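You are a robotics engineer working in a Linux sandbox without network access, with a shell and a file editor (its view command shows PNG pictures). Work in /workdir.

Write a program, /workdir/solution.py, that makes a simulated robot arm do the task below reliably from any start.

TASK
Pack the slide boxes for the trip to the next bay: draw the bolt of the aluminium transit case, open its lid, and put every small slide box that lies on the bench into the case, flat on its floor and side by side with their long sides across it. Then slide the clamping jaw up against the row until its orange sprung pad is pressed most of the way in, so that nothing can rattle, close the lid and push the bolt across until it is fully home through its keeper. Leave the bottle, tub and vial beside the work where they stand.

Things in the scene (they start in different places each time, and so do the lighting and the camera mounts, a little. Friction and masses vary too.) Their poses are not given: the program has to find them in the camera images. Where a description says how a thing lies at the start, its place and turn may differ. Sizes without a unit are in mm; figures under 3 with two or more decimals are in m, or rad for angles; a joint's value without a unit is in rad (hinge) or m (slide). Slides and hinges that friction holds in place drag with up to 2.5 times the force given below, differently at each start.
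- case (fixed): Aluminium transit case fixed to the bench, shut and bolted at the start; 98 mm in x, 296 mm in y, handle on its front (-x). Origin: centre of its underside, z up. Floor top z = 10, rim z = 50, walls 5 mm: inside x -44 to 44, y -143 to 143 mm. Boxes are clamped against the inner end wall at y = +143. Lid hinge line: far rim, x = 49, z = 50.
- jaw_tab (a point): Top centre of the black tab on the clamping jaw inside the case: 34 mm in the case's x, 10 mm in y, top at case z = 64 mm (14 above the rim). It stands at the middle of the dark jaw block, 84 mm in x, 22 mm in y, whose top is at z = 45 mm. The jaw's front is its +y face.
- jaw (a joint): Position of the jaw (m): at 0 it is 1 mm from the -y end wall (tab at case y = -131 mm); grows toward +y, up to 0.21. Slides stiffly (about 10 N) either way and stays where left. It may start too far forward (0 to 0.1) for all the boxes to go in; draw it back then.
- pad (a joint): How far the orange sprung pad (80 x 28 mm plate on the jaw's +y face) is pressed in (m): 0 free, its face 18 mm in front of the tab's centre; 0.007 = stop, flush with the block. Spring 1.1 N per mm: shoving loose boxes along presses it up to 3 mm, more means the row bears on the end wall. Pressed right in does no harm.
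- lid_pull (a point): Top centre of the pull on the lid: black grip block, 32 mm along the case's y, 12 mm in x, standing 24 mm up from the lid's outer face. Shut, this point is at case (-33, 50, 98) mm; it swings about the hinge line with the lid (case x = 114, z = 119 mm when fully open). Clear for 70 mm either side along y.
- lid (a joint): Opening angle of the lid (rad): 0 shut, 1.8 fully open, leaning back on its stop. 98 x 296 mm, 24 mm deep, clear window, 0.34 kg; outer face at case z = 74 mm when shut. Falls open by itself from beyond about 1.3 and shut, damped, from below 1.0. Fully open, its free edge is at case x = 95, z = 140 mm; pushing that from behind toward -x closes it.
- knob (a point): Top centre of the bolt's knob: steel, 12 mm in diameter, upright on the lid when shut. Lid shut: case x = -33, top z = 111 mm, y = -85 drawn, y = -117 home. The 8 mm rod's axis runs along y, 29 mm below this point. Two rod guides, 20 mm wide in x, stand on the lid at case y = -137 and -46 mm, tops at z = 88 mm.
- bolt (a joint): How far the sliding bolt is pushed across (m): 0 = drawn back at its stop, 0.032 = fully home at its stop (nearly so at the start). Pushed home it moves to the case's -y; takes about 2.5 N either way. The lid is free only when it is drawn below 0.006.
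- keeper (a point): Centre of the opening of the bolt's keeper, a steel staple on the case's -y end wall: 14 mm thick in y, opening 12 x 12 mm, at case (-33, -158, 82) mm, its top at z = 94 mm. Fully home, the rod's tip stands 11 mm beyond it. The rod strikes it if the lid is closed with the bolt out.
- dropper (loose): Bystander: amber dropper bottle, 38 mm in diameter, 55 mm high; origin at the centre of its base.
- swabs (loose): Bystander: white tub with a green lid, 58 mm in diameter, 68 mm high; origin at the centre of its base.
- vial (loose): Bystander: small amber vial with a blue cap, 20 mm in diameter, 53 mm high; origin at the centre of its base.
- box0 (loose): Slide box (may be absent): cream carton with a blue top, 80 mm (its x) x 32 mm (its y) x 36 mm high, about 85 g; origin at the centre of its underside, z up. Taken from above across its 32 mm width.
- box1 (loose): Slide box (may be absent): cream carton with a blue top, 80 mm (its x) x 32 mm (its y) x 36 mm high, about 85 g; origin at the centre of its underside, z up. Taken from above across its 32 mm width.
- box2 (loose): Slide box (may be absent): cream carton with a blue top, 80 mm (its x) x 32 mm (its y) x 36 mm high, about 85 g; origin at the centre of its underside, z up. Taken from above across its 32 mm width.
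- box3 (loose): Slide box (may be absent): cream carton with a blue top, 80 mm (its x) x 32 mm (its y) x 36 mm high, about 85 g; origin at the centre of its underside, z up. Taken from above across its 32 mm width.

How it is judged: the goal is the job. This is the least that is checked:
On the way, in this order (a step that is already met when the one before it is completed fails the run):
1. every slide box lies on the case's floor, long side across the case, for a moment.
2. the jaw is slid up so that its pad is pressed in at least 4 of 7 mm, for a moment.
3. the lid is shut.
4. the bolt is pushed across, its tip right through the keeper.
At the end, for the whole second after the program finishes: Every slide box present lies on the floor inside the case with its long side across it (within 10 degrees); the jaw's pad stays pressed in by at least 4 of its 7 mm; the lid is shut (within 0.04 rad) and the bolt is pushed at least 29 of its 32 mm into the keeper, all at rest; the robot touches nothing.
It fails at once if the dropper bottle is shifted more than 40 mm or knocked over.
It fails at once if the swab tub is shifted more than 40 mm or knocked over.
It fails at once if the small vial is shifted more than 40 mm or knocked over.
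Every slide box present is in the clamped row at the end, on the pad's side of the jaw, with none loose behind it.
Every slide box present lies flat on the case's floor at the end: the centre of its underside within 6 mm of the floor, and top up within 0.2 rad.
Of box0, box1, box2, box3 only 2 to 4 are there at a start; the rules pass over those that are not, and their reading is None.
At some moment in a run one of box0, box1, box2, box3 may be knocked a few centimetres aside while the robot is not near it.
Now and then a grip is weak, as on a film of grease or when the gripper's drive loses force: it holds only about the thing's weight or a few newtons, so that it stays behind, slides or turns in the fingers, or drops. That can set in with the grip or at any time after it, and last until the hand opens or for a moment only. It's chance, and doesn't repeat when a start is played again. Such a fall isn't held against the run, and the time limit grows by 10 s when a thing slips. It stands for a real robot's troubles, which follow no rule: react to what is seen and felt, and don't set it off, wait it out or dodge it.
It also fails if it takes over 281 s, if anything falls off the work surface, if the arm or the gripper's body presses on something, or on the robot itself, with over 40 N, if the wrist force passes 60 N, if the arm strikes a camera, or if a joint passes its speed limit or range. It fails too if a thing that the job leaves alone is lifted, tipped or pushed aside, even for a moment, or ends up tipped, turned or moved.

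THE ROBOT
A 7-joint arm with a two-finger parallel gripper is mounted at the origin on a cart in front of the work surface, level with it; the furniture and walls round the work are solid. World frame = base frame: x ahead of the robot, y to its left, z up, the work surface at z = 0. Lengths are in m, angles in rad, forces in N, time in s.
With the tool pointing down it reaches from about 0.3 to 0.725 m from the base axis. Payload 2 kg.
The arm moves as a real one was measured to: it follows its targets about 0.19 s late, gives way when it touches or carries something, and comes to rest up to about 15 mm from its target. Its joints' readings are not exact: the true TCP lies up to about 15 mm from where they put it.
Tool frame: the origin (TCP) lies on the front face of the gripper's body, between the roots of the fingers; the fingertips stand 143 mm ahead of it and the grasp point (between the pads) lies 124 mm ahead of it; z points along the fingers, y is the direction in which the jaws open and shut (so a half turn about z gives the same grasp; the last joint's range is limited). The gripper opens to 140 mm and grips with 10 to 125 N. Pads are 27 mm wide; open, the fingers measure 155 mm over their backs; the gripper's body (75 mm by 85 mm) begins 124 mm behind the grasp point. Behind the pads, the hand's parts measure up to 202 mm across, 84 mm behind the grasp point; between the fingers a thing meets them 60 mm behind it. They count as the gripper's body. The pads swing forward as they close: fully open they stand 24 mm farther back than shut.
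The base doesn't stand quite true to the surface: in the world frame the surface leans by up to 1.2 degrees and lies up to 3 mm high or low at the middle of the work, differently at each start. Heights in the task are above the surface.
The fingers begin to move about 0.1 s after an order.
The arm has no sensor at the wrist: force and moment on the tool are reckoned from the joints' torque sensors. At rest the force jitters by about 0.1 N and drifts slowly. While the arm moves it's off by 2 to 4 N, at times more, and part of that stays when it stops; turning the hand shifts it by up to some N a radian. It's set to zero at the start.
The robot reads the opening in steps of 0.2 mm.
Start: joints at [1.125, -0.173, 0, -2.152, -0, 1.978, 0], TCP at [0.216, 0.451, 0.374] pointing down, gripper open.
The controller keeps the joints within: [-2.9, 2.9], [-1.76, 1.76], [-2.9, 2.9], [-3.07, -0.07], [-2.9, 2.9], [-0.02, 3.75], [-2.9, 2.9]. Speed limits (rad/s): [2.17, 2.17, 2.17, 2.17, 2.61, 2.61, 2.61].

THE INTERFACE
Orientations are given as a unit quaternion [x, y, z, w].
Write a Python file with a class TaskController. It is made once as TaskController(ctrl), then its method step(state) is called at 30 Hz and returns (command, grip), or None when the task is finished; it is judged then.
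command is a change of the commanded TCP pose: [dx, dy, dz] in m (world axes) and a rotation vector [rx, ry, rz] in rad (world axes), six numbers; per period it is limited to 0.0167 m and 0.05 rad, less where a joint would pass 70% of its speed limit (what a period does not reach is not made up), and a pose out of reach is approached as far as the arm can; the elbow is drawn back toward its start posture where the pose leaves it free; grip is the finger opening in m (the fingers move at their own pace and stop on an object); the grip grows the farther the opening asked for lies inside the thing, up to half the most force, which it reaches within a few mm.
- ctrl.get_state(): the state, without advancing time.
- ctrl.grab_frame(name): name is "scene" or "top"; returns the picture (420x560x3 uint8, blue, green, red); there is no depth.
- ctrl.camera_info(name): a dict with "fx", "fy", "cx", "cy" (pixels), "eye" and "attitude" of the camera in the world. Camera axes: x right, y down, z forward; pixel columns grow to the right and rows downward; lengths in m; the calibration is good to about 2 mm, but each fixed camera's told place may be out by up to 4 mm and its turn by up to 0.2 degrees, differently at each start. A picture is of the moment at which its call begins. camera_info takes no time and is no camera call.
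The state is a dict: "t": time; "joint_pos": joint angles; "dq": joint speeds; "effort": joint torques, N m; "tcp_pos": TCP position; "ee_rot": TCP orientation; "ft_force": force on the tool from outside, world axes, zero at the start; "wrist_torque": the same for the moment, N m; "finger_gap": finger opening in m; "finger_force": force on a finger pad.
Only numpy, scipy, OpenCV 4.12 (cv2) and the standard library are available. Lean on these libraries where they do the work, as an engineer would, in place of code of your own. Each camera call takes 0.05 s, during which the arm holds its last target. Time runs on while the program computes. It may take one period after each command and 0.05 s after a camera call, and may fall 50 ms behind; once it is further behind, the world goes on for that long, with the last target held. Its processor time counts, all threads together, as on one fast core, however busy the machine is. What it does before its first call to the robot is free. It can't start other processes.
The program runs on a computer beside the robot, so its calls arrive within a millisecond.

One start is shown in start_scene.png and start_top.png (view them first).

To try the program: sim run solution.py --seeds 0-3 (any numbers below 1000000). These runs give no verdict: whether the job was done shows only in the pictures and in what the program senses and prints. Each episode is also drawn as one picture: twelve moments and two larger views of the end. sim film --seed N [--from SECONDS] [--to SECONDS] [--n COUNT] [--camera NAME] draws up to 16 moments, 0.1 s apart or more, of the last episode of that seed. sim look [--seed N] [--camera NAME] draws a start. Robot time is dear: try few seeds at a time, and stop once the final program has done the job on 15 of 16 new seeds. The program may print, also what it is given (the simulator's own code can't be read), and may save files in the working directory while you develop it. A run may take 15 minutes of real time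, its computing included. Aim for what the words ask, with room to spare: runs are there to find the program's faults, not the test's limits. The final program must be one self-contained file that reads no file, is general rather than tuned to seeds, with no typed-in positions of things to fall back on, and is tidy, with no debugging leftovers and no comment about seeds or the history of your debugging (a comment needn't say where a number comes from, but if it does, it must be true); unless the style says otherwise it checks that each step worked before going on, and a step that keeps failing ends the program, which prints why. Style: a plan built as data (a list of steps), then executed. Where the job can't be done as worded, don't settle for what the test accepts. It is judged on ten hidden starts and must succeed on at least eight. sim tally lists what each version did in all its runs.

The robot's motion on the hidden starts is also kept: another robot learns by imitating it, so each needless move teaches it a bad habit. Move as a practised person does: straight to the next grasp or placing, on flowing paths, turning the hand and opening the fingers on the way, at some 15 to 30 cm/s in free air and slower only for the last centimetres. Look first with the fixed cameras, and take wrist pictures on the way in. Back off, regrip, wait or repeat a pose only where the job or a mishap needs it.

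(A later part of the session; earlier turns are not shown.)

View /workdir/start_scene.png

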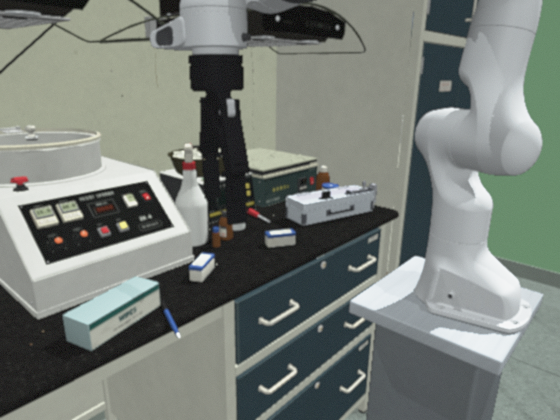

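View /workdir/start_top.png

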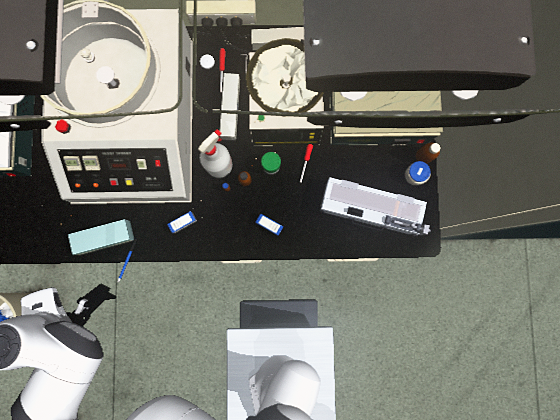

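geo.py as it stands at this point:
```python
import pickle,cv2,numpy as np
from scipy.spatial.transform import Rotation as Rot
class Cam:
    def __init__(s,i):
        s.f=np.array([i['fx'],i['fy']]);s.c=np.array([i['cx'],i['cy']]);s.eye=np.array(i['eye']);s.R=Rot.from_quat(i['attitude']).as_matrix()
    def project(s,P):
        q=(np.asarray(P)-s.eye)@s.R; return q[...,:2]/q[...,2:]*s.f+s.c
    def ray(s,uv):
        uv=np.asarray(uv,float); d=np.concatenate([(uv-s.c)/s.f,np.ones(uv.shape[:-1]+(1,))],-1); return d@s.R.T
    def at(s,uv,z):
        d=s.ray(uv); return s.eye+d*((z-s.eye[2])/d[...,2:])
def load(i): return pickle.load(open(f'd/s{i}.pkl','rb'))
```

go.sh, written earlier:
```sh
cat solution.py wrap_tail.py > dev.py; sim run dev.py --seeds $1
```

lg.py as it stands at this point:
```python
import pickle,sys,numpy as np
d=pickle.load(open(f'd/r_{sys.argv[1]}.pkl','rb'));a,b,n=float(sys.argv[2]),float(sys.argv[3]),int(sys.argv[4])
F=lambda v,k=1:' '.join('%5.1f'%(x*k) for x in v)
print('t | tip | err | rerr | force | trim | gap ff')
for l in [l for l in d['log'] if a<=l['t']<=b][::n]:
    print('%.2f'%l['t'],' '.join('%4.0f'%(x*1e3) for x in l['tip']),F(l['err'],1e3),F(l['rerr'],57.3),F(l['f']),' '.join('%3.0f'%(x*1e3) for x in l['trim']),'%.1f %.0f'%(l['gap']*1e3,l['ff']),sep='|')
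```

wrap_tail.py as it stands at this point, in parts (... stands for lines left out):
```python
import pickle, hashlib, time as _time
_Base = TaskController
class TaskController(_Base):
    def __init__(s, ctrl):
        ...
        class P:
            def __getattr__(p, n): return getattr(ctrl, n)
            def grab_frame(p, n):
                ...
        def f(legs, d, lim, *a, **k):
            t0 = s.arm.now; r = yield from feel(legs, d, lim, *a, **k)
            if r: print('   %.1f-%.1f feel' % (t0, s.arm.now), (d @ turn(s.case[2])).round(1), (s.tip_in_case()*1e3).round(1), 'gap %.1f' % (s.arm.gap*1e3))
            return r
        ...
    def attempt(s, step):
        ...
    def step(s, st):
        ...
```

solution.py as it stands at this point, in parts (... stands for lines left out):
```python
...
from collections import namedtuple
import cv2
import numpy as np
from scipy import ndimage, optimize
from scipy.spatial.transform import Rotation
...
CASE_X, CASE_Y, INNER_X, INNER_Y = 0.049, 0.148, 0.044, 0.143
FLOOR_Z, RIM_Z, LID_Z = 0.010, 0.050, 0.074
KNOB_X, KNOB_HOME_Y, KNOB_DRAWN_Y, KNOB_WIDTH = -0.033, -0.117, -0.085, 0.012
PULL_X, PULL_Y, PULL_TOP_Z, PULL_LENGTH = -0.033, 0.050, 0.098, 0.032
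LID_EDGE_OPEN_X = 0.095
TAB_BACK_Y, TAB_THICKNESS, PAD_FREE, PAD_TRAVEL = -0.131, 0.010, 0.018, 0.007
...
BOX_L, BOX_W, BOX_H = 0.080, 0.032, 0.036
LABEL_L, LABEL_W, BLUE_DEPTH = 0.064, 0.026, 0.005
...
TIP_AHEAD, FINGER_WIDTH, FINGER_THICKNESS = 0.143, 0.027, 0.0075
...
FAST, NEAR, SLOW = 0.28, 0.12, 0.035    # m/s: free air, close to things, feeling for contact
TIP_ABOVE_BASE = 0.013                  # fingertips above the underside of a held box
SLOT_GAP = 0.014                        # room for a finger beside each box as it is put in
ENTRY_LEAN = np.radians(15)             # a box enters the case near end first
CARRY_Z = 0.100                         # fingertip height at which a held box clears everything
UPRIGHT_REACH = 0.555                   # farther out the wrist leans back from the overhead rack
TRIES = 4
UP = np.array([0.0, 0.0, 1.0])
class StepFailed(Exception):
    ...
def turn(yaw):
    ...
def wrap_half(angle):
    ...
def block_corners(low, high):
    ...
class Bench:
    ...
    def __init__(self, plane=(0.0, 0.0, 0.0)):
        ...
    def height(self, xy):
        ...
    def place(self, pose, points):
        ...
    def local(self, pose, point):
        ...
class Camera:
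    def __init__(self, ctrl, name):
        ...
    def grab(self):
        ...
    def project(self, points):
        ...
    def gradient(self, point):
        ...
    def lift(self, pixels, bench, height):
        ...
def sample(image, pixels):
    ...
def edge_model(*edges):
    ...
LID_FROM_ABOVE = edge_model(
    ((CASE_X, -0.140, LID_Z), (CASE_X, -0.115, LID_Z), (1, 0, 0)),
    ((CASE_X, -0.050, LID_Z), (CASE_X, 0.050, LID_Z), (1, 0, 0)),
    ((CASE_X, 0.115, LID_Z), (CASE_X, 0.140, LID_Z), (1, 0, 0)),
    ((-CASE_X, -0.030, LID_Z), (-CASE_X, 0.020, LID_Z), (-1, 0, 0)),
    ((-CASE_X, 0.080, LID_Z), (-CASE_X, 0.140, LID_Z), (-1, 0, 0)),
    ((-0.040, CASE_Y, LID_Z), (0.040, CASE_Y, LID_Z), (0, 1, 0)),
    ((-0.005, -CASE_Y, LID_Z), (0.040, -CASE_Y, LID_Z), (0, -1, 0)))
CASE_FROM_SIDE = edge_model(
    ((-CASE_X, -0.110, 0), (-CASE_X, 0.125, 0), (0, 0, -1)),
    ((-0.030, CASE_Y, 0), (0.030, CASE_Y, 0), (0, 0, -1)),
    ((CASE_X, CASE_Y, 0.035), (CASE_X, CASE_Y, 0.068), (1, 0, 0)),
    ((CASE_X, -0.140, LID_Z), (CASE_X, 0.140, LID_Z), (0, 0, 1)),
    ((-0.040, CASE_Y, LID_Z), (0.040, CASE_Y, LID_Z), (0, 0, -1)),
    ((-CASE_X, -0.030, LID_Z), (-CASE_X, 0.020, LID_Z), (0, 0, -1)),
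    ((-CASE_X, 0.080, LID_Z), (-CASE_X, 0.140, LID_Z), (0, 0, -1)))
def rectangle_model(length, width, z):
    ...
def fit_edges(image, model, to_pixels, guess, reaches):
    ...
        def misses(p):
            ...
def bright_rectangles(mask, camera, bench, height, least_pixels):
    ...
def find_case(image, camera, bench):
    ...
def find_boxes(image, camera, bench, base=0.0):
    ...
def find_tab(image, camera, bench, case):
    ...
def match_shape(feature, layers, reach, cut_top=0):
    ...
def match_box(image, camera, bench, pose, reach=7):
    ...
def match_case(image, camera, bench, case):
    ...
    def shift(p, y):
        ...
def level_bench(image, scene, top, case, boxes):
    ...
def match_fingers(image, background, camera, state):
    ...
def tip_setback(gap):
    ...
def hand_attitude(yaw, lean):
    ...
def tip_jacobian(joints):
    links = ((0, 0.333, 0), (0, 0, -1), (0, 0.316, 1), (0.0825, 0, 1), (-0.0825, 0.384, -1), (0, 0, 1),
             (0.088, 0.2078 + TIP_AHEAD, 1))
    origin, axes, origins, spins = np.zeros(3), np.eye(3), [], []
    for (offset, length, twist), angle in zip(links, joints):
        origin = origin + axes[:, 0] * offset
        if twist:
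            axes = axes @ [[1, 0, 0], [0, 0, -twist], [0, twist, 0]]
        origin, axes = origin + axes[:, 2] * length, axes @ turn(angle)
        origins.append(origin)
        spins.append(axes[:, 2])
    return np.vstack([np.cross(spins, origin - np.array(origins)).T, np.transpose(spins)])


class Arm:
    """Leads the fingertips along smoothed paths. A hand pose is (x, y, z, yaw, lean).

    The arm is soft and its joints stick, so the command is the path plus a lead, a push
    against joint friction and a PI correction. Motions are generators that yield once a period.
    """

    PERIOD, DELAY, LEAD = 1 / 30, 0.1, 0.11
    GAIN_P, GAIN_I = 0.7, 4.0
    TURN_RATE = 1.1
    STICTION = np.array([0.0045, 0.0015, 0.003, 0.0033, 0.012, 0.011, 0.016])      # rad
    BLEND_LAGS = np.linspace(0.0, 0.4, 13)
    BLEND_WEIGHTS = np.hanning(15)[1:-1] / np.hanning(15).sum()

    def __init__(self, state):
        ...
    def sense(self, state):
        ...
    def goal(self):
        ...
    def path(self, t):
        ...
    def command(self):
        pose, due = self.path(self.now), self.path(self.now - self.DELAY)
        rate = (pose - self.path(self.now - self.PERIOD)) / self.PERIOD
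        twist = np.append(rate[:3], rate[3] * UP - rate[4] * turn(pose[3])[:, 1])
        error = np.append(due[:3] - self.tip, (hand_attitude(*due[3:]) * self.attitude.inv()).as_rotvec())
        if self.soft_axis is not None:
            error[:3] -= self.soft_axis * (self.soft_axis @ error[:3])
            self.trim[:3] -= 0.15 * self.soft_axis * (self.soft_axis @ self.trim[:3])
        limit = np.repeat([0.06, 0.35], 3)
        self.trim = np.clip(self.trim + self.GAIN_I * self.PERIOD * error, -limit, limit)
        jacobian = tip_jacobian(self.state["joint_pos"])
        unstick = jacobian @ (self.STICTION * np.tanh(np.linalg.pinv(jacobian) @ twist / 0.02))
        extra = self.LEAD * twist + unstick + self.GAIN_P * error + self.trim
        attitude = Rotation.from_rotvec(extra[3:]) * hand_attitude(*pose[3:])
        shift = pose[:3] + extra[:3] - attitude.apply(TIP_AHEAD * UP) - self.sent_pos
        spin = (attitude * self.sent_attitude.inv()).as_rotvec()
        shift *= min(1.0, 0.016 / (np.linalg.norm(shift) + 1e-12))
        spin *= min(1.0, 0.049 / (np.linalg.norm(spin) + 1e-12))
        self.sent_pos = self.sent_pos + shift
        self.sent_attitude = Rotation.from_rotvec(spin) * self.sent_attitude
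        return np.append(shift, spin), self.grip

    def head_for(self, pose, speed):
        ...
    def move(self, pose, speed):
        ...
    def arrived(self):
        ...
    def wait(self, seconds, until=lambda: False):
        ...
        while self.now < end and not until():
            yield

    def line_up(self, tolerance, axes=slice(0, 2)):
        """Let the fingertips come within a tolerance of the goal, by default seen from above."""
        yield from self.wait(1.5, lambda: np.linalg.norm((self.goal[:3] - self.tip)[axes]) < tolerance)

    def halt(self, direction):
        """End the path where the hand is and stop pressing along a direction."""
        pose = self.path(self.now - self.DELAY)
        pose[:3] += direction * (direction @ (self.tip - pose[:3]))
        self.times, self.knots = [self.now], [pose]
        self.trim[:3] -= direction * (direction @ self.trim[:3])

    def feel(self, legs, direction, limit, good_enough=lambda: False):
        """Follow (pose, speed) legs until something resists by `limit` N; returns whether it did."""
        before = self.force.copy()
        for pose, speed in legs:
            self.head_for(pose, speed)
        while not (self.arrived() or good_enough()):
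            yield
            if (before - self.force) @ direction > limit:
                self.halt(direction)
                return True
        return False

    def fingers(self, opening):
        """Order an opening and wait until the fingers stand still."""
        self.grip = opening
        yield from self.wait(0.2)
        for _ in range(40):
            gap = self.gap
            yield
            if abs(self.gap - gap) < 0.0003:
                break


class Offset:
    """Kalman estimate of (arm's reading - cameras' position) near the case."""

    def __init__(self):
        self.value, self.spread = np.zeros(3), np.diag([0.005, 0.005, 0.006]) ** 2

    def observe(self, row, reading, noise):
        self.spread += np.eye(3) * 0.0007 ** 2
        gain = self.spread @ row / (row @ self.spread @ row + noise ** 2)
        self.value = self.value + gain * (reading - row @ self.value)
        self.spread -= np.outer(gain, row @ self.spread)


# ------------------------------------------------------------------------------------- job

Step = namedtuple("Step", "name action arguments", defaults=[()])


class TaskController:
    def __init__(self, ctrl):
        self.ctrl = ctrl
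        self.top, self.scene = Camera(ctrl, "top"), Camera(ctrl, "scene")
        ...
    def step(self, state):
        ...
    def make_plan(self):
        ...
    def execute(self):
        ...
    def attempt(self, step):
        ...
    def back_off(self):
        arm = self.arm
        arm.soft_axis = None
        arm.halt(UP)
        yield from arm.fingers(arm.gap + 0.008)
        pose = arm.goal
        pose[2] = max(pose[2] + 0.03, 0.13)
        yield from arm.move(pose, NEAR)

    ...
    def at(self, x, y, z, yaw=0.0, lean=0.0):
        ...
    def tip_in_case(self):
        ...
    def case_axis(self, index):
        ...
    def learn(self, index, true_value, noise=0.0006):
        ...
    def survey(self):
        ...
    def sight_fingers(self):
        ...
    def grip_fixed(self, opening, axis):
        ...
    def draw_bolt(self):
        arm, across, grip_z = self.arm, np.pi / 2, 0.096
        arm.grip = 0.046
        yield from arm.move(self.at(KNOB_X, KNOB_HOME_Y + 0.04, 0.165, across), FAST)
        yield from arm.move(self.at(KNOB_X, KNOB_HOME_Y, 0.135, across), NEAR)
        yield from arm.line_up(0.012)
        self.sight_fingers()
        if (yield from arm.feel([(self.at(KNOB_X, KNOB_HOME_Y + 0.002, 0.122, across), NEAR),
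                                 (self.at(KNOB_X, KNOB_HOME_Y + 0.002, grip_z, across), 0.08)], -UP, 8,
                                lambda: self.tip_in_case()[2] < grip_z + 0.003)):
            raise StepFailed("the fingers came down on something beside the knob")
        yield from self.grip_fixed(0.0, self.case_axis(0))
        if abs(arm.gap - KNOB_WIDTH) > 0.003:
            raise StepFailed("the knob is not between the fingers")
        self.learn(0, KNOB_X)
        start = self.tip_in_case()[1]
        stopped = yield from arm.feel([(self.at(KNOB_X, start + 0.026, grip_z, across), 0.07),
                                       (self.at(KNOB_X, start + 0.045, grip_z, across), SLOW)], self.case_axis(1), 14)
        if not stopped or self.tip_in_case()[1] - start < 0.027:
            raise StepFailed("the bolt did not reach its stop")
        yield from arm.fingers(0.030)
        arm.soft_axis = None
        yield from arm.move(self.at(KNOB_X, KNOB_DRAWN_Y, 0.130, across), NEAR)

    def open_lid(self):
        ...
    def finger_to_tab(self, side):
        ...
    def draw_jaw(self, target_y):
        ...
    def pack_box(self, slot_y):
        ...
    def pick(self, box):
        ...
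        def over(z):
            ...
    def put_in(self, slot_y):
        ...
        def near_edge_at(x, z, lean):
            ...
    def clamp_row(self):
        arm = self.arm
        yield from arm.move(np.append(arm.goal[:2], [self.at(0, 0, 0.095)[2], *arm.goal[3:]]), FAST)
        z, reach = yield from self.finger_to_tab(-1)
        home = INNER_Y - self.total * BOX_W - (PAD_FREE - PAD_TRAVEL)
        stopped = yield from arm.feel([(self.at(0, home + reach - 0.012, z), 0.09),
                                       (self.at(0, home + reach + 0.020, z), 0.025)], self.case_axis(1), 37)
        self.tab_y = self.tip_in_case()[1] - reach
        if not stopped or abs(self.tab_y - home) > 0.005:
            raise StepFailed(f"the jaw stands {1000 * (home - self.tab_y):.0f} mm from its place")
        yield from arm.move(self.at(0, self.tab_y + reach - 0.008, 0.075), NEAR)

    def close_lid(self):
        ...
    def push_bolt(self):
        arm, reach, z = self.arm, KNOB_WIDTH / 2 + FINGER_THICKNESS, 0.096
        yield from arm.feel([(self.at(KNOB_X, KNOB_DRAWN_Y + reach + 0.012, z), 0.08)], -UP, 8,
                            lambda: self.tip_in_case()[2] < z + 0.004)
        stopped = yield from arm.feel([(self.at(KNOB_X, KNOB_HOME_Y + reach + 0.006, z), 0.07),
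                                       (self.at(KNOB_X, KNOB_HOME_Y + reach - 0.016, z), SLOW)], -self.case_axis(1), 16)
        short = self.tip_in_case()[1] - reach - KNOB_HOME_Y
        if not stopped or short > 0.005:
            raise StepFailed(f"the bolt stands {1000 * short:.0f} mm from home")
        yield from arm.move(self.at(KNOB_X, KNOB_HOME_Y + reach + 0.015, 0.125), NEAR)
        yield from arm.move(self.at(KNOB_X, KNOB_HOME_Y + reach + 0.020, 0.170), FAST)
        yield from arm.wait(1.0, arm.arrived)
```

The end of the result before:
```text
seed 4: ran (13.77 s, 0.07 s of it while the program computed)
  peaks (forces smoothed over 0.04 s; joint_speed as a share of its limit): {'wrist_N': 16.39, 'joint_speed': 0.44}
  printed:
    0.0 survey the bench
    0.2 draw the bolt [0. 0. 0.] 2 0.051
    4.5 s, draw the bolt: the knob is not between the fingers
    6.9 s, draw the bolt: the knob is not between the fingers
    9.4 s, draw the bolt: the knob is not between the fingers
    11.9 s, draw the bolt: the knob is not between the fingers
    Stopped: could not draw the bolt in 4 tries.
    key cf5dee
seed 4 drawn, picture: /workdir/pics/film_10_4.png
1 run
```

```bash
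cd /workdir; python3 lg.py cf5dee 0 5.2 3
```

```text
t | tip | err | rerr | force | trim | gap ff
0.13|-513  456  229|  0.0   0.0   0.0| -0.1  -0.0  -0.0|  0.0   0.1  -0.0| -0  -0  -0|140.0 0
0.30|-513  456  229|  0.0  -0.0  -0.0| -0.1  -0.0  -0.0|  0.2  -0.1  -0.0| -0   0   0|140.0 0
0.40|-513  456  228| -0.2   0.2  -0.0| -0.1  -0.0  -0.0| -0.1   0.1  -0.2|  0  -0   0|126.1 0
0.50|-511  456  228| -2.2   3.2  -0.6| -0.2   0.0  -0.1| -1.3   1.4   0.3|  1  -1   0|100.9 0
0.60|-503  450  225| -4.9   9.5  -2.1| -0.5   0.0  -0.2| -2.4   3.7  -0.7|  2  -4   1|76.0 0
0.70|-484  435  221| -1.7  13.2  -3.3| -1.0  -0.2  -0.1| -2.5   5.7  -1.2|  4  -9   2|51.0 0
0.80|-456  411  220|  7.3  10.2  -2.2| -1.1  -0.2  -0.3|  2.2   4.3  -1.3|  2 -13   3|45.9 0
0.90|-431  384  221| 13.1   3.6   1.8| -0.6   0.1  -0.5|  4.4   4.6  -1.2| -3 -16   3|45.9 0
1.00|-416  358  222|  9.8  -2.1   5.2|  0.2   0.4  -0.5|  2.6   4.5   1.5| -7 -16   1|45.9 0
1.10|-407  332  219|  0.2  -7.2   4.4|  0.4   0.3  -0.1|  1.3   1.6   1.7| -9 -13  -1|45.9 0
1.20|-395  310  212| -6.9  -8.4   0.2|  0.2  -0.0   0.3|  0.3   1.3   0.2| -7 -10  -2|45.9 0
1.30|-376  292  206| -6.7  -5.6  -3.9|  0.0  -0.3   0.4| -0.7   2.4   0.3| -4  -7  -0|45.9 0
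1.40|-352  274  202| -1.1  -2.4  -5.1| -0.2  -0.1   0.1|  0.8   2.7   1.2| -3  -6   2|45.9 0
1.50|-328  255  201|  4.1  -1.2  -3.3| -0.3   0.3  -0.2|  2.0   1.9   0.4| -4  -5   3|45.9 0
1.60|-309  234  202|  4.9  -1.6  -0.2| -0.3   0.5  -0.2|  0.4   1.2   0.4| -6  -5   4|45.9 0
1.70|-293  212  202|  1.8  -2.0   2.0| -0.1   0.4  -0.1|  1.5   1.7  -1.6| -7  -4   3|45.9 0
1.80|-278  192  200| -1.8  -1.9   2.3|  0.2   0.1   0.1|  1.1   1.6   0.1| -7  -3   2|45.9 0
1.90|-262  171  196| -3.8  -2.0   1.0|  0.5  -0.1   0.1| -0.6   1.8   0.3| -5  -3   2|45.9 0
2.00|-244  149  192| -4.4  -2.8  -0.4|  0.5  -0.1   0.1|  1.3   2.4  -0.5| -4  -2   2|45.9 0
2.10|-227  128  188| -6.1  -3.8  -1.7|  0.4   0.2   0.1|  0.5   1.5   0.2| -1  -0   2|45.9 0
2.20|-209  108  187| -6.8  -2.3  -0.6|  0.7   0.1   0.1| -1.2   2.3   0.5|  1   1   3|45.9 0
2.30|-187   93  187| -3.9   2.7   2.2|  1.3  -0.5   0.1| -2.2   2.0  -0.1|  3   1   2|45.9 0
2.40|-166   74  186| -1.2   5.3   3.9|  1.5  -0.9   0.1|  0.3   2.4   1.5|  4  -1   1|45.9 0
2.50|-147   53  183| -0.9   4.3   3.1|  1.1  -0.7   0.0|  0.6   3.0  -0.1|  4  -3  -1|45.9 0
2.60|-129   30  179| -1.6   2.4   1.1|  0.6  -0.4   0.0| -0.5   3.1   0.7|  5  -4  -1|45.9 0
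2.70|-110    8  175| -1.6   0.8  -0.4|  0.3  -0.2   0.0| -1.2   2.7   0.1|  6  -5  -1|45.9 0
2.80| -90  -16  172| -0.4  -1.7  -0.6| -0.2  -0.4   0.1|  0.4   3.1   0.6|  6  -5  -1|45.9 0
2.90| -71  -38  170|  0.1  -3.3   0.1| -0.6  -0.5   0.3|  0.9   2.3   0.8|  6  -3  -1|45.9 0
3.00| -55  -54  168| -1.9   1.0   1.1|  0.0  -0.2   0.3|  1.3   1.4  -0.3|  6  -3  -1|45.9 0
3.10| -40  -68  166| -0.6   4.9   2.2|  0.8   0.2  -0.0|  0.7   0.5   1.2|  7  -5  -2|45.9 0
3.20| -29  -85  160|  5.3   0.8   2.6|  0.1   0.2  -0.2|  2.7   2.0   0.9|  6  -6  -3|45.9 0
3.30| -26 -103  150|  7.0  -6.7  -0.2| -1.1   0.4  -0.2|  2.4   2.9   1.6|  3  -4  -4|45.9 0
3.45| -32 -118  135|  0.7  -9.4  -5.0| -1.6   1.1  -0.1|  4.4   2.5   0.6|  2  -0  -2|45.9 0
3.55| -35 -121  130| -2.2  -6.4  -4.8| -1.0   1.0  -0.2|  3.1   2.7   0.3|  2   3  -0|45.9 0
3.65| -33 -118  128| -0.5  -1.9  -0.8|  0.0   0.4  -0.1|  3.1   3.2   0.4|  3   4   1|45.9 0
3.75| -31 -112  126|  2.0   3.3   4.8|  0.5  -0.3   0.1|  1.6   2.7   1.7|  2   4  -0|45.9 0
3.85| -31 -108  119|  2.4   7.0   6.3|  0.4  -0.5   0.3|  1.1   3.9   2.4|  1   1  -3|45.9 0
3.95| -33 -108  107|  0.3   6.7   2.4|  0.1  -0.2   0.3|  0.3   3.4   0.9|  1  -2  -5|45.9 0
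4.05| -35 -112   96| -2.0   2.5  -3.6| -0.2   0.3   0.1|  0.9   3.5  -0.7|  1  -3  -4|45.9 0
4.15| -36 -118   89| -2.6  -2.7  -7.5| -0.4   0.6  -0.1|  1.2   1.6   0.3|  1  -3  -1|45.9 0
4.25| -29 -119   90|  4.0  -4.5  -5.7| -0.6  -0.5  -0.2| 13.0   1.7  -9.9|  0  -1   1|23.8 6
4.35| -22 -120   93| 10.8  -4.6  -3.2| -0.9  -1.6  -0.1| 10.5  -0.4 -11.4|  0   1   3|7.4 65
4.45| -22 -120   93| 10.6  -4.6  -3.4| -0.8  -1.3  -0.3| 10.0  -1.5  -9.7|  0   2   4|7.4 65
4.55| -22 -120   92| -0.0  -4.7   0.1| -0.5  -0.8  -0.3|  9.0  -1.6  -8.6|  0   4  -0|7.4 65
4.65| -23 -118   91| -0.6  -3.4  -1.1| -0.0  -0.0  -0.3|  2.4   0.0   0.1|  0   6   0|15.1 0
4.75| -23 -113   91| -1.1   1.7  -2.0|  0.5   0.6  -0.1|  2.0   0.8   0.8|  1   6   1|15.3 0
4.85| -23 -110   91| -0.1   5.1  -1.8|  0.4   0.7   0.2|  1.8   1.3   0.5|  1   4   2|15.3 0
4.95| -22 -110   91|  0.1   5.4  -2.3|  0.2   0.6   0.3|  1.9   2.0   0.4|  1   2   2|15.3 0
5.05| -23 -113   93| -0.2   2.1  -5.7|  0.1   0.7  -0.0|  1.7   2.7  -1.2|  1   1   4|15.3 0
5.15| -23 -116  100| -0.1  -1.4  -8.7|  0.2   0.8  -0.4|  0.4   2.3  -2.9|  1   1   7|37.8 0
```

```bash
cd /workdir; python3 - <<'E'
s=open('solution.py').read()
s=s.replace('''    PERIOD, DELAY, LEAD = 1 / 30, 0.1, 0.11
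    GAIN_P, GAIN_I = 0.7, 4.0
''','''    PERIOD, DELAY = 1 / 30, 0.08
    GAIN_P, GAIN_I = 0.2, 2.5
''').replace('''    BLEND_LAGS =''','''    DRAG = np.array([0.13, 0.24, 0.135, 0.22, 0.10, 0.23, 0.16])                    # s
    INERTIA = np.array([0.008, 0.011, 0.010, 0.005, 0.002, 0.005, 0.005])           # s^2
    BLEND_LAGS =''')
s=s.replace('''        pose, due = self.path(self.now), self.path(self.now - self.DELAY)
        rate = (pose - self.path(self.now - self.PERIOD)) / self.PERIOD
        twist = np.append(rate[:3], rate[3] * UP - rate[4] * turn(pose[3])[:, 1])
''','''        ahead, pose, behind = (self.path(self.now - k * self.PERIOD) for k in (0, 1, 2))
        due = self.path(self.now - self.DELAY)
        rates = np.array([(ahead - behind) / (2 * self.PERIOD), (ahead - 2 * pose + behind) / self.PERIOD ** 2])
        twists = np.hstack([rates[:, :3], rates[:, 3:] @ [UP, -turn(pose[3])[:, 1]]])
''').replace('''        unstick = jacobian @ (self.STICTION * np.tanh(np.linalg.pinv(jacobian) @ twist / 0.02))
        extra = self.LEAD * twist + unstick + self.GAIN_P * error + self.trim
''','''        speeds, accelerations = twists @ np.linalg.pinv(jacobian).T
        lead = self.STICTION * np.tanh(speeds / 0.02) + self.DRAG * speeds + self.INERTIA * accelerations
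        extra = jacobian @ lead + self.GAIN_P * error + self.trim
''').replace("1 / 30, 0.08","1 / 30, 0.093")
s=s.replace("yield from self.grip_fixed(0.0, self.case_axis(0))\n        if abs(arm.gap - KNOB_WIDTH) > 0.003:","yield from self.grip_fixed(KNOB_WIDTH - 0.008, self.case_axis(0))\n        if not KNOB_WIDTH - 0.0065 < arm.gap < KNOB_WIDTH + 0.003:")
s=s.replace("BLEND_LAGS = np.linspace(0.0, 0.4, 13)\n    BLEND_WEIGHTS = np.hanning(15)[1:-1] / np.hanning(15).sum()","BLEND_LAGS = np.linspace(0.0, 0.5, 31)\n    BLEND_WEIGHTS = np.sqrt(np.hanning(33)[1:-1]) / np.sqrt(np.hanning(33)).sum()")
open('solution.py','w').write(s)
s=open('wrap_tail.py').read().replace("due=due)","due=due, sp=a.sent_pos, sr=a.sent_attitude.as_quat(), tp=st['tcp_pos'], tr=st['ee_rot'], dq=st['dq'])")
open('wrap_tail.py','w').write(s)
E
sh go.sh 4
```

```text
seed 4: ran (15.72 s, 0.06 s of it while the program computed)
  peaks (forces smoothed over 0.04 s; joint_speed as a share of its limit): {'wrist_N': 15.22, 'joint_speed': 0.36}
  printed:
    0.0 survey the bench
    0.2 draw the bolt [0. 0. 0.] 2 0.051
    6.1 s, draw the bolt: the bolt did not reach its stop
    8.6 s, draw the bolt: the knob is not between the fingers
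    11.2 s, draw the bolt: the knob is not between the fingers
    13.9 s, draw the bolt: the knob is not between the fingers
    Stopped: could not draw the bolt in 4 tries.
    key cf5dee
seed 4 drawn, picture: /workdir/pics/film_11_4.png
1 run
```

```bash
cd /workdir; python3 lg.py cf5dee 0.5 3.2 5;  python3 lg.py cf5dee 3.2 8.8 3; sim film --seed 4 --from 4 --to 8.5 --n 6
```

```text
t | tip | err | rerr | force | trim | gap ff
0.53|-510  455  228| -2.1   4.5   0.2| -0.1   0.1  -0.2| -1.4   1.9  -0.3|  1  -1  -0|92.6 0
0.69|-490  438  228| -1.4   9.2   2.6| -0.2   0.1  -0.3| -2.3   5.7  -0.9|  1  -4  -1|51.0 0
0.86|-455  401  227|  4.0   4.7   5.3| -0.1   0.1  -0.2|  1.6   3.5  -0.6|  1  -7  -2|45.9 0
1.02|-424  357  220|  3.8  -4.5   3.2| -0.1   0.3  -0.1|  0.9   3.5   1.0| -1  -7  -4|45.9 0
1.19|-399  317  211| -2.4 -10.1  -1.9| -0.4   0.5   0.2|  1.9   2.2   0.5| -1  -3  -4|45.9 0
1.36|-371  285  205| -6.0  -7.1  -3.8| -0.3   0.5   0.3|  0.8   2.8   0.8|  1   0  -3|45.9 0
1.52|-340  256  202| -5.3  -2.3  -2.7| -0.0   0.4   0.3| -0.1   1.5   0.4|  3   2  -2|45.9 0
1.69|-307  224  200| -3.6   1.1  -1.2|  0.2   0.4   0.2|  1.2   1.2  -1.2|  5   2  -1|45.9 0
1.86|-274  192  196| -2.3   3.3  -0.3|  0.5   0.2   0.2|  0.5   1.8  -0.4|  6   1  -1|45.9 0
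2.02|-242  158  192| -1.2   4.3  -0.1|  0.6   0.0   0.1|  1.4   2.2  -0.1|  7  -1  -1|45.9 0
2.19|-213  122  187| -3.6   2.3  -1.0|  0.4   0.1   0.1| -0.8   2.2   0.8|  8  -2  -0|45.9 0
2.36|-180   91  187| -0.8   6.2   2.2|  1.4  -0.7  -0.1|  0.1   2.6   1.1|  9  -4  -1|45.9 0
2.52|-144   58  185|  3.5   7.5   4.3|  1.6  -1.3  -0.2| -0.5   3.7  -0.3|  8  -7  -2|45.9 0
2.69|-111   20  180|  5.8   4.6   3.4|  0.9  -1.4  -0.3| -1.4   2.3   0.5|  6  -9  -4|45.9 0
2.86| -77  -21  173|  8.0  -1.9   1.6| -0.3  -1.4  -0.2|  1.4   2.3  -0.5|  3 -10  -5|45.9 0
3.02| -48  -58  168|  8.1  -6.0   0.7| -1.3  -1.1   0.2|  0.6  -0.4   1.5| -1  -7  -5|45.9 0
3.19| -30  -81  161|  7.5  -2.0   1.3| -1.0  -0.3   0.3|  1.9   1.6   0.8| -4  -6  -6|45.9 0
t | tip | err | rerr | force | trim | gap ff
3.23| -29  -85  159|  7.1  -1.6   1.1| -1.0  -0.2   0.3|  2.7   2.4   1.1| -4  -6  -6|45.9 0
3.33| -29  -96  151|  4.7  -1.6  -0.7| -1.0   0.3   0.2|  3.1   3.4   3.1| -6  -5  -6|45.9 0
3.42| -32 -108  140|  0.6  -4.9  -3.6| -1.1   0.9   0.1|  5.0   2.8   1.0| -6  -5  -5|45.9 0
3.58| -38 -122  129| -5.6  -9.3  -7.9| -0.9   1.4  -0.1|  2.9   2.4   0.1| -5  -2  -3|45.9 0
3.67| -39 -124  126| -6.5  -8.5  -6.7| -0.5   1.3  -0.2|  2.8   3.4   0.1| -4  -0  -1|45.9 0
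3.77| -38 -121  125| -5.0  -4.6  -3.3| -0.1   0.9  -0.2|  1.6   3.2   1.2| -2   1  -0|45.9 0
3.88| -36 -115  122| -2.9   0.5  -0.3|  0.2   0.5  -0.1|  1.0   3.6   1.3| -1   2   0|45.9 0
3.98| -34 -111  114| -1.5   4.0   0.2|  0.2   0.2   0.0|  0.9   3.3   1.4| -1   1  -0|45.9 0
4.08| -34 -110  104| -1.3   4.8  -2.0|  0.1   0.2   0.1|  0.8   3.1   0.2| -1  -0   0|45.9 0
4.17| -35 -112   96| -1.9   3.3  -4.3| -0.1   0.3   0.1|  0.7   1.4   0.7| -0  -1   1|45.9 0
4.28| -35 -114   93| -2.1   0.8  -4.6| -0.2   0.4  -0.0|  2.0   1.7   0.3| -0  -2   2|40.1 0
4.38| -25 -115   95|  8.2   0.3  -1.5| -0.1  -1.2  -0.2| 13.7   2.2  -9.5| -0  -2   3|15.5 6
4.47| -22 -115   95| 10.9   0.1  -0.7| -0.3  -1.6  -0.3|  7.0   3.6  -7.4| -0  -2   3|7.2 61
4.58| -33 -109   98| -0.0   0.1  -0.8| -0.3  -1.5  -0.4|  7.0   3.1  -4.7| -0  -2   3|7.2 62
4.67| -33 -109   98|  0.1   0.1  -0.8| -0.2  -1.3  -0.4|  5.0   2.5  -5.4|  0  -2   4|7.2 62
4.78| -33 -109   98|  0.2  -0.4  -0.8|  0.0  -0.7  -0.4|  3.0   2.0  -2.7| -0  -2   4|7.2 62
4.88| -32 -109   98|  0.3  -2.1  -0.6| -0.0   0.0  -0.6|  1.5   0.3  -0.6| -0  -1   4|7.2 62
4.97| -32 -109   98|  0.4  -5.6  -0.2| -0.3   0.4  -0.4|  0.1  -2.3   1.0| -0  -0   4|7.2 62
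5.08| -32 -107   98|  0.6  -9.3   0.5| -0.5   0.5  -0.1| -0.6  -2.6   0.3| -0   2   4|7.2 62
5.17| -32 -102   98|  0.8 -10.4   1.5| -0.5   0.6   0.2| -1.5  -2.3   0.3| -0   4   4|7.2 62
5.28| -32  -94   98|  0.9  -8.8   2.0| -0.3   0.6   0.4| -1.0  -3.4   3.2| -0   7   3|7.2 62
5.38| -32  -87   98|  0.8  -6.0   2.1| -0.3   0.7   0.4| -2.1  -2.1   2.9|  0   8   3|7.2 62
5.47| -32  -80   98|  0.8  -3.3   2.0| -0.2   0.7   0.4| -1.4  -1.5   4.0| -0   9   2|7.2 62
5.58| -32  -78   98|  0.8  -4.6   2.1| -0.3   0.8   0.3| -0.4  -2.9   2.4| -0  10   2|7.2 62
5.67| -32  -77   98|  0.6  -7.8   2.2| -0.4   0.8   0.2|  1.2  -6.5   0.6| -0  12   1|7.2 62
5.78| -32  -77   98|  0.7 -10.5   2.2| -0.5   0.7   0.1|  0.3  -8.0   1.9| -0  14   1|7.2 62
5.88| -32  -77   98|  0.7 -12.3   2.2| -0.6   0.7  -0.0| -0.1  -9.1   3.0| -0  17  -0|7.2 62
5.97| -32  -77   98|  0.8 -13.1   2.2| -0.7   0.6  -0.0| -0.6  -9.8   4.1|  0  20  -1|7.2 62
6.08| -32  -77   98|  0.8 -13.3   2.1| -0.7   0.6   0.0| -1.1 -10.5   4.9|  0  24  -1|7.2 62
6.17| -32  -77   98|  0.9 -13.2  -0.0| -0.8   0.6   0.1| -1.7 -11.6   6.0| -0  27   0|7.2 63
6.28| -32  -73   97|  0.7  -8.8  -0.6| -0.4   0.5  -0.1|  1.3  -1.8   0.7| -0  30   0|14.9 0
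6.38| -33  -53   96|  0.4  10.3  -2.2|  0.8   0.5   0.2|  1.6  -0.3   1.4| -1  29   0|15.1 0
6.47| -33  -41   95| -0.1  22.7  -3.3|  1.1   0.4   0.8|  0.9   1.7   0.0| -1  24   1|15.1 0
6.58| -33  -39   96| -0.2  25.1  -4.1|  1.1   0.4   0.9|  0.7   1.7   0.2| -0  18   2|15.1 0
6.67| -31  -42   99|  1.5  21.5  -4.6|  1.2  -0.0   0.4|  2.5   1.6  -0.5| -1  12   3|15.1 0
6.78| -31  -48  107|  2.2  15.9  -4.5|  1.4  -0.5  -0.4|  2.4   1.9  -1.1| -1   8   4|37.6 0
6.88| -32  -55  122|  1.4  11.0  -2.6|  1.4  -0.5  -1.0|  2.9   1.7  -2.3| -2   5   5|45.9 0
6.97| -32  -63  143|  0.9   7.2   3.7|  1.3  -0.6  -1.1|  3.7   1.0  -1.1| -2   3   5|45.9 0
7.08| -32  -73  161|  0.7   4.6  10.9|  1.0  -0.8  -0.6|  1.5   1.6   2.5| -2   1   3|45.9 0
7.17| -33  -84  167|  0.1   2.8  13.4|  0.6  -1.0  -0.3|  2.0   2.7   2.1| -2   0  -0|45.9 0
7.28| -35  -94  161| -2.1   1.9  11.1|  0.3  -0.7  -0.1|  2.6   3.0   2.8| -2  -0  -4|45.9 0
7.38| -35 -103  147| -2.2   1.7   3.2|  0.1  -0.4   0.0|  2.1   3.8   0.8| -1  -1  -5|45.9 0
7.53| -36 -113  128| -3.1   0.1  -9.8| -0.3   0.4   0.2|  0.9   1.8  -2.0| -1  -1  -4|45.9 0
7.62| -36 -116  122| -3.2  -1.0 -12.2| -0.4   0.6   0.1|  1.1   2.2  -2.5|  0  -1  -1|45.9 0
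7.72| -36 -117  122| -2.8  -1.8  -9.1| -0.4   0.6   0.1|  0.6   2.3  -1.9|  1  -0   2|45.9 0
7.83| -34 -117  122| -1.2  -1.9  -3.4| -0.4   0.3   0.1|  1.4   2.7  -1.8|  1   0   3|45.9 0
7.92| -33 -116  118|  0.5  -1.0   0.8| -0.4  -0.0   0.1|  0.8   3.5  -0.8|  1   1   3|45.9 0
8.03| -32 -115  110|  0.8   0.0   1.0| -0.4  -0.1  -0.0|  1.1   4.1  -0.9|  1   1   3|45.9 0
8.12| -33 -115  101| -0.0   0.5  -1.4| -0.3  -0.0  -0.1|  1.2   3.2  -2.1|  1   1   3|45.9 0
8.22| -34 -115   96| -0.8   0.1  -3.0| -0.3   0.2  -0.1|  1.3   5.1  -2.0|  1   1   4|45.9 0
8.32| -34 -116   94| -0.9  -0.7  -2.5| -0.3   0.2  -0.2|  0.8   4.9  -1.3|  0   1   5|31.9 0
8.43| -34 -117   94| -0.9  -1.5  -1.8| -0.3   0.2  -0.3|  0.9   5.1  -1.1|  0   1   5|7.0 0
8.53| -34 -117   95| -0.7  -2.0  -1.3| -0.4   0.2  -0.3|  1.0   5.1  -1.5|  0   1   5|4.0 0
8.62| -33 -117   95|  0.0  -1.9  -0.0| -0.3   0.1  -0.3|  1.3   4.8  -1.5| -0   2   0|4.0 0
8.72| -33 -116   96|  0.2  -1.5   0.3| -0.3   0.0  -0.2|  1.7   4.3  -1.2| -0   2  -0|4.0 0
picture: /workdir/pics/part_0_4.png
```

```bash
cd /workdir; cp d/r_cf5dee.pkl d/id2.pkl; cat > a4.py <<'E'
from geo import *
import solution as S
from scipy.optimize import least_squares
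from scipy.interpolate import interp1d
np.set_printoptions(precision=4,suppress=True,linewidth=200)
def kin(q):
    o,ax,O,Z=np.zeros(3),np.eye(3),[],[]
    for (a,l,tw),an in zip(((0,.333,0),(0,0,-1),(0,.316,1),(.0825,0,1),(-.0825,.384,-1),(0,0,1),(.088,.2078,1)),q):
        o=o+ax[:,0]*a
        if tw: ax=ax@[[1,0,0],[0,0,-tw],[0,tw,0]]
        o,ax=o+ax[:,2]*l,ax@S.turn(an);O.append(o);Z.append(ax[:,2])
    O,Z=np.array(O),np.array(Z);Jp=lambda p,n:np.cross(Z,p-O).T*(np.arange(7)<n)
    return np.vstack([Jp(O[6],7),Z.T]),np.vstack([Jp(O[6]-.1008*Z[6],7),Z.T]),np.array([Jp(O[3],3).T@Jp(O[3],3),Jp(O[4],4).T@Jp(O[4],4),Jp(O[6]-.08*Z[6],7).T@Jp(O[6]-.08*Z[6],7)])
D=[]
log=pickle.load(open('d/e1.pkl','rb'))[0];t=np.array([l['t'] for l in log]);U=np.array([l['cmd'] for l in log])
D.append((t,U[:,:3]+[0,0,.143],Rot.from_euler('ZYX',np.c_[U[:,3],0*t,0*t+np.pi]),np.array([l['tcp_pos'] for l in log]),Rot.from_quat([l['ee_rot'] for l in log]),np.array([l['joint_pos'] for l in log]),np.array([l['dq'] for l in log]),(t<19.5)|(t>24)))
log=pickle.load(open('d/id2.pkl','rb'))['log'];g=lambda k:np.array([l[k] for l in log]);t=g('t')
D.append((t,g('sp'),Rot.from_quat(g('sr')),g('tp'),Rot.from_quat(g('tr')),g('q'),g('dq'),(t<4.3)|(t>6.4)))
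from scipy.spatial.transform import Slerp
K=[[kin(q) for q in d[5]] for d in D]
cat=np.concatenate
ok=cat([d[7]&(np.abs(d[6]).max(1)>.03) for d in D]);J=cat([[k[0] for k in kk] for kk in K])[ok];Jf=cat([[k[1] for k in kk] for kk in K])[ok];Ms=cat([[k[2] for k in kk] for kk in K])[ok]
dq=cat([d[6] for d in D])[ok];ddq=cat([np.gradient(d[6],d[0],axis=0) for d in D])[ok];s=np.tanh(dq/.01)
def err(tau):
    E=[]
    for t,sp,sr,tp,tr,*_ in D:
        tt=np.clip(t-tau,t[0],t[-1]);E.append(np.c_[interp1d(t,sp,axis=0)(tt)-tp,(Slerp(t,sr)(tt)*tr.inv()).as_rotvec()])
    return cat(E)[ok]
W=np.array([1,1,1,.2,.2,.1]);mv=lambda A,x:np.einsum('nij,nj->ni',A,x)
Gp=np.einsum('nki,nkj->nij',Jf[:,:3],Jf[:,:3]);Gr=np.einsum('nki,nkj->nij',Jf[:,3:],Jf[:,3:])
for hyb in(0,1):
  for tau in(.02,.05,.08,.11):
    e=err(tau)
    def res(x):
        p=np.exp(x);Kk=np.diag(p[:7])+hyb*(p[7]*Gp+p[8]*Gr)+0*Gp;Dd=np.diag(p[9:16])+hyb*(p[16]*Gp+p[17]*Gr)+0*Gp
        M=np.diag(p[18:25])+np.einsum('k,nkij->nij',p[25:28],Ms)
        tq=mv(Dd,dq)+mv(M,ddq)+p[28:35]*s
        return np.r_[((mv(J,np.linalg.solve(Kk,tq[...,None])[...,0])-e)*W).ravel()*1e3,(x-x0)*2]
    x0=np.log(np.r_[[40,30,50,25,35,25,10] if hyb else [200,200,200,150,40,40,20],400,15,[4,6,5,5,3,2,1] if hyb else [30,40,30,30,5,8,3],37,2,[.3]*4+[.1]*3,5,3,3,[.8]*4+[.4]*3])
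    r=least_squares(res,x0,max_nfev=25);p=np.exp(r.x);print(hyb,tau,r.fun[:-35].reshape(-1,6).std(0))
    if tau==.05: print(p[:9],p[9:18],p[18:28],p[28:],sep='\n')
E
python3 a4.py
```

```text
0 0.02 [4.0251 3.567  3.8828 1.6752 2.0839 0.8977]
0 0.05 [3.664  2.9851 3.1573 1.521  1.8942 0.8251]
[292.7307  37.2186 136.9444 643.1852  37.4402  43.8829  16.535  400.      15.    ]
[ 44.4838   7.608   20.2299 129.4554   4.5438  10.2681   2.8149  37.       2.    ]
[2.1517 0.0673 1.9089 8.6139 0.0787 0.5251 0.1695 4.4924 0.8301 0.0676]
[1.1078 0.0842 0.3704 1.5988 0.567  0.3908 0.3043]
0 0.08 [3.3911 2.5826 2.6392 1.397  1.7353 0.7793]
0 0.11 [3.201  2.3452 2.3223 1.3097 1.6177 0.7566]
1 0.02 [2.47   2.3646 2.5595 1.4965 1.2412 0.8137]
1 0.05 [2.2782 1.952  1.9698 1.3496 1.1631 0.6556]
[226.0441  21.7201  25.7743   6.1694  34.8206  30.1704   3.0589 349.2804  14.5491]
[51.1092  5.9803  5.275   3.9354  2.3757  4.2877  0.7357 37.3499  2.434 ]
[0.1372 0.5885 0.2083 0.0305 0.212  0.2176 0.1082 0.8969 5.1333 2.4643]
[3.7253 0.7955 0.3779 0.5888 1.0193 0.6681 0.2792]
1 0.08 [2.203  1.7332 1.6252 1.2451 1.1115 0.5799]
1 0.11 [2.219  1.7085 1.5119 1.1828 1.0827 0.5726]
```

```bash
cd /workdir; python3 - <<'E'
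s=open('solution.py').read()
s=s.replace("self.trim = np.clip(self.trim + self.GAIN_I * self.PERIOD * error, -limit, limit)",
"calm = 1 / (1 + (np.linalg.norm(due[:3] - pose[:3]) / (self.DELAY * self.CALM_SPEED)) ** 2)\n        self.trim = np.clip(self.trim + calm * self.GAIN_I * self.PERIOD * error, -limit, limit)").replace("    TURN_RATE = 1.1","    TURN_RATE, CALM_SPEED = 1.1, 0.1")
open('solution.py','w').write(s)
open('exp2.py','w').write(s.split("Step = named")[0]+'''
import pickle
class TaskController:
    def __init__(s,c): s.arm=Arm(c.get_state());s.g=s.run();s.log=[];s.k=-1
    def step(s,st):
        a=s.arm;a.sense(st)
        try: next(s.g)
        except StopIteration: pickle.dump(s.log,open('/workdir/d/e2.pkl','wb'));return None
        c=a.command();due=a.path(a.now-a.DELAY)
        s.log.append(dict(k=s.k,t=a.now,tip=a.tip,goal=a.goal,due=due,sp=a.sent_pos,sr=a.sent_attitude.as_quat(),tp=st['tcp_pos'],tr=st['ee_rot'],dq=st['dq'],q=st['joint_pos']));return c
    def run(s):
        a=s.arm;a.grip=.04;A=lambda *v:np.array(v,float);S0=a.STICTION.copy()
        yield from a.move(A(.45,.2,.2,.6,0),FAST)
        d15=A(.04,.16,.05,.13,0,.14,.07)
        for k,(dl,dr,ine,st,P,I,cs) in enumerate([(.183,d15,0,1,.3,3,.1),(.183,d15,0,.6,.5,3,.1),(.233,d15-.05,0,1,.5,3,.06),(.133,d15+.05,.5,1,.5,3,.06),(.183,d15,0,1,.8,2.5,.06)]):
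            a.DELAY,a.DRAG,a.INERTIA,a.STICTION,a.GAIN_P,a.GAIN_I,a.CALM_SPEED=dl,dr,Arm.INERTIA*ine,S0*st,P,I,cs;s.k=k
            for x,y,yaw in((.48,-.1,-.45),(.42,.22,.7)):
                yield from a.move(A(x,y,.2,yaw,0),FAST)
                yield from a.move(A(x,y,.16,yaw,0),NEAR)
                yield from a.move(A(x,y,.125,yaw,0),.08)
                yield from a.wait(1.1)
                yield from a.move(A(x,y,.2,yaw,0),.2)
''')
E
sim run exp2.py --seeds 4; cat > a5.py <<'E'
import pickle,numpy as np
L=pickle.load(open('d/e2.pkl','rb'))
for k in range(5):
    l=[x for x in L if x['k']==k];print('set',k,'rms',np.sqrt(np.mean([(x['tip']-x['due'][:3])**2 for x in l],0)).round(4)*1e3)
    for y in(-.1,.22):
        m=[x for x in l if abs(x['due'][1]-y)<.004 and x['goal'][2]<.19]
        for ax in range(3): print('   ','xyz'[ax],' '.join('%4.0f'%((x['tip']-x['due'][:3])[ax]*1e3) for x in m[::3]))
    print('    h',' '.join('%4.0f'%(x['due'][2]*1e3-125) for x in m[::3]))
E
python3 a5.py
```

```text
seed 4: ran (36.57 s)
  peaks (forces smoothed over 0.04 s; joint_speed as a share of its limit): {'wrist_N': 3.18, 'joint_speed': 0.29}
seed 4 drawn, picture: /workdir/pics/film_12_4.png
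1 run
set 0 rms [3.4 3.6 3. ]
    x   -4   -2   -0    0    0    0   -0   -1   -1   -1   -1   -1   -1   -1
    y   -6   -6   -3    1    2    1   -0   -2   -2   -2   -1    0    1    0
    z   -2   -4   -5   -6   -4   -2   -0    2    3    4    4    4    3    2
    x   -2   -1    1    1    2    1    1    0   -0   -0   -1   -1   -1   -1
    y    3    4    3    2    0    0   -0   -0    0    1    1    1    1    0
    z   -4   -5   -6   -6   -5   -3   -1    1    3    3    4    3    3    2
    h   62   52   41   31   22   14    8    3    1    0   -0   -0   -0   -0
set 1 rms [1.8 2.2 3.2]
    x   -1   -0    1    1    1    0   -1   -1   -1   -1   -0   -0   -0   -0
    y   -4   -6   -5   -2   -1   -1   -2   -2   -2   -1   -0    0   -0   -0
    z   -5   -6   -6   -5   -3   -1    0    1    2    3    3    3    3    2
    x   -2   -1    1    1    1    1   -1   -1   -1   -1   -0   -0   -1   -1
    y    2    4    3    2    0    1    2    2    2    1    1    0    0    0
    z   -4   -4   -5   -5   -4   -2   -0    1    2    3    3    3    2    2
    h   62   52   41   31   22   14    8    3    1    0   -0   -0   -0   -0
set 2 rms [2.2 1.8 2.8]
    x   -2   -0    2    2    1    0   -0   -0   -0   -0   -0   -0   -1
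    y   -4   -4   -3   -2   -1   -1   -2   -2   -2   -1   -1   -0   -0
    z   -8   -7   -5   -4   -3   -2   -1    1    2    3    2    2    2
    x   -2    0    2    2    2    1   -0   -1   -0   -0   -0   -1   -1
    y    3    4    3    2    1    1    2    2    2    1    1    0   -0
    z   -6   -5   -5   -4   -4   -3   -1    1    2    3    3    2    1
    h   60   50   39   29   21   13    7    2    0    0   -0   -0   -0
set 3 rms [1.6 2.  4.7]
    x    2    1    1    1    1    0    0   -0   -0   -0   -0   -0    0   -0
    y   -5   -6   -4   -2   -0   -0   -1   -2   -2   -1   -1   -0   -0   -1
    z   -3   -5   -7   -7   -5   -3   -1    0    1    1    1    1    1    1
    x   -1    0    1    1    1    0   -0   -1   -1   -1   -0   -0   -0   -0
    y    4    5    4    2    1    1    1    2    2    1    1    1    0    0
    z   -1   -4   -6   -7   -6   -3   -1    0    1    2    2    2    2    2
    h   60   50   39   29   21   13    7    2    0    0   -0   -0   -0   -0
set 4 rms [1.3 1.8 2.7]
    x   -1   -0    1    1    0   -1   -1   -1   -0    0    0   -0   -0   -0
    y   -4   -5   -4   -1   -0   -1   -2   -3   -2   -1   -0   -1   -1   -1
    z   -5   -6   -5   -4   -3   -2   -1   -1    0    1    1    1    1    1
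    x   -2   -0    1    1    1   -0   -1   -1   -0   -0   -0   -0   -0   -0
    y    3    4    3    1    0    1    2    2    1    1    1    1    1    1
    z   -3   -4   -5   -5   -3   -2   -0    0    1    1    1    1    1    1
    h   62   52   41   31   22   14    8    3    1    0   -0   -0   -0   -0
```

```bash
cd /workdir; python3 - <<'E'
import re
s=open('solution.py').read()
def rep(a,b,n=1):
    global s
    assert s.count(a)>=1,a
    s=s.replace(a,b)
rep("1 / 30, 0.093","1 / 30, 0.183");rep("0.2, 2.5","0.8, 2.5");rep("1.1, 0.1\n","1.1, 0.06\n")
s=re.sub(r"    DRAG = .*\n    INERTIA = .*\n","    DRAG = np.array([0.04, 0.13, 0.05, 0.10, 0.0, 0.11, 0.07])                      # s\n",s)
a=s.index("        ahead, pose, behind");b=s.index("        error = np.append(due")
s=s[:a]+'''        pose, due = self.path(self.now - self.PERIOD), self.path(self.now - self.DELAY)
        rate = (self.path(self.now) - self.path(self.now - 2 * self.PERIOD)) / (2 * self.PERIOD)
        twist = np.append(rate[:3], rate[3] * UP - rate[4] * turn(pose[3])[:, 1])
'''+s[b:]
rep("speeds, accelerations = twists @ np.linalg.pinv(jacobian).T","speeds = np.linalg.pinv(jacobian) @ twist")
rep(" + self.INERTIA * accelerations","")
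a=s.index("    def halt(");b=s.index("    def fingers(")
s=s[:a]+'''    def halt(self, direction):
        """End the path where the hand is and stop pressing along a direction."""
        pose = self.path(self.now - self.DELAY)
        pose[:3] += direction * (direction @ (self.tip - pose[:3]))
        self.times, self.knots = [self.now], [pose]
        self.trim[:3] -= direction * (direction @ self.trim[:3])

    def feel(self, legs, direction, limit, good_enough=lambda: False):
        """Follow (pose, speed) legs until something resists by `limit` N; returns whether it did."""
        before = self.force.copy()
        for pose, speed in legs:
            self.head_for(pose, speed)
        while not (self.arrived() or good_enough()):
            yield
            if (before - self.force) @ direction > limit:
                self.halt(direction)
                return True
        return False

    def shove(self, legs, direction, limit, stop_in_reach):
        """Slide something along legs until it stands at a stop; returns whether it does."""
        trim, trail = self.trim.copy(), []

        def stalled():
            trail.append(self.tip @ direction)
            return len(trail) > 6 and stop_in_reach() and trail[-1] - trail[-6] < 0.0006

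        stopped = (yield from self.feel(legs, direction, limit, stalled)) or not self.arrived()
        self.halt(direction)
        self.trim = trim
        return stopped

'''+s[b:]
rep('''        stopped = yield from arm.feel([(self.at(KNOB_X, start + 0.026, grip_z, across), 0.07),
                                       (self.at(KNOB_X, start + 0.045, grip_z, across), SLOW)], self.case_axis(1), 14)
        if not stopped or self.tip_in_case()[1] - start < 0.027:''','''
        def drawn():
            return self.tip_in_case()[1] - start > 0.027

        stopped = yield from arm.shove([(self.at(KNOB_X, start + 0.032, grip_z, across), 0.07),
                                        (self.at(KNOB_X, start + 0.055, grip_z, across), SLOW)],
                                       self.case_axis(1), 22, drawn)
        if not (stopped and drawn()):''')
rep('''        stopped = yield from arm.feel([(self.at(0, home + reach - 0.012, z), 0.09),
                                       (self.at(0, home + reach + 0.020, z), 0.025)], self.case_axis(1), 37)''',
'''        stopped = yield from arm.shove([(self.at(0, home + reach - 0.005, z), 0.09),
                                        (self.at(0, home + reach + 0.040, z), 0.025)], self.case_axis(1), 40,
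                                       lambda: self.tip_in_case()[1] - reach > home - 0.005)''')
rep('''        stopped = yield from arm.feel([(self.at(KNOB_X, KNOB_HOME_Y + reach + 0.006, z), 0.07),
                                       (self.at(KNOB_X, KNOB_HOME_Y + reach - 0.016, z), SLOW)], -self.case_axis(1), 16)''',
'''        stopped = yield from arm.shove([(self.at(KNOB_X, KNOB_HOME_Y + reach, z), 0.07),
                                        (self.at(KNOB_X, KNOB_HOME_Y + reach - 0.025, z), SLOW)], -self.case_axis(1), 22,
                                       lambda: self.tip_in_case()[1] - reach < KNOB_HOME_Y + 0.005)''')
rep("        arm.halt(UP)\n","        arm.halt(UP)\n        arm.trim[:] = 0.0\n")
open('solution.py','w').write(s)
s=open('wrap_tail.py').read()
rep("if r: print(","if r or lim>20: print(")
open('wrap_tail.py','w').write(s)
E
sh go.sh 4
```

```text
seed 4: ran (27.31 s, 0.12 s of it while the program computed)
  peaks (forces smoothed over 0.04 s; joint_speed as a share of its limit): {'wrist_N': 18.22, 'joint_speed': 0.49}
  printed:
    0.0 survey the bench
    0.2 draw the bolt [0. 0. 0.] 2 0.051
       4.8-5.9 feel [0. 1. 0.] [-32.2 -79.3 100.8] gap 6.8
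    6.4 open the lid [  6.  -10.6  -1.1] 2 0.051
    12.4 pack box 1 [ 6.5 -9.6 -1. ] 2 0.051
    15.1 s, pack box 1: the box is not between the fingers
    18.3 s, pack box 1: the box is not between the fingers
    21.5 s, pack box 1: the box is not between the fingers
    24.7 s, pack box 1: the box is not between the fingers
    Stopped: could not pack box 1 in 4 tries.
    key cf5dee
seed 4 drawn, picture: /workdir/pics/film_13_4.png
1 run
```

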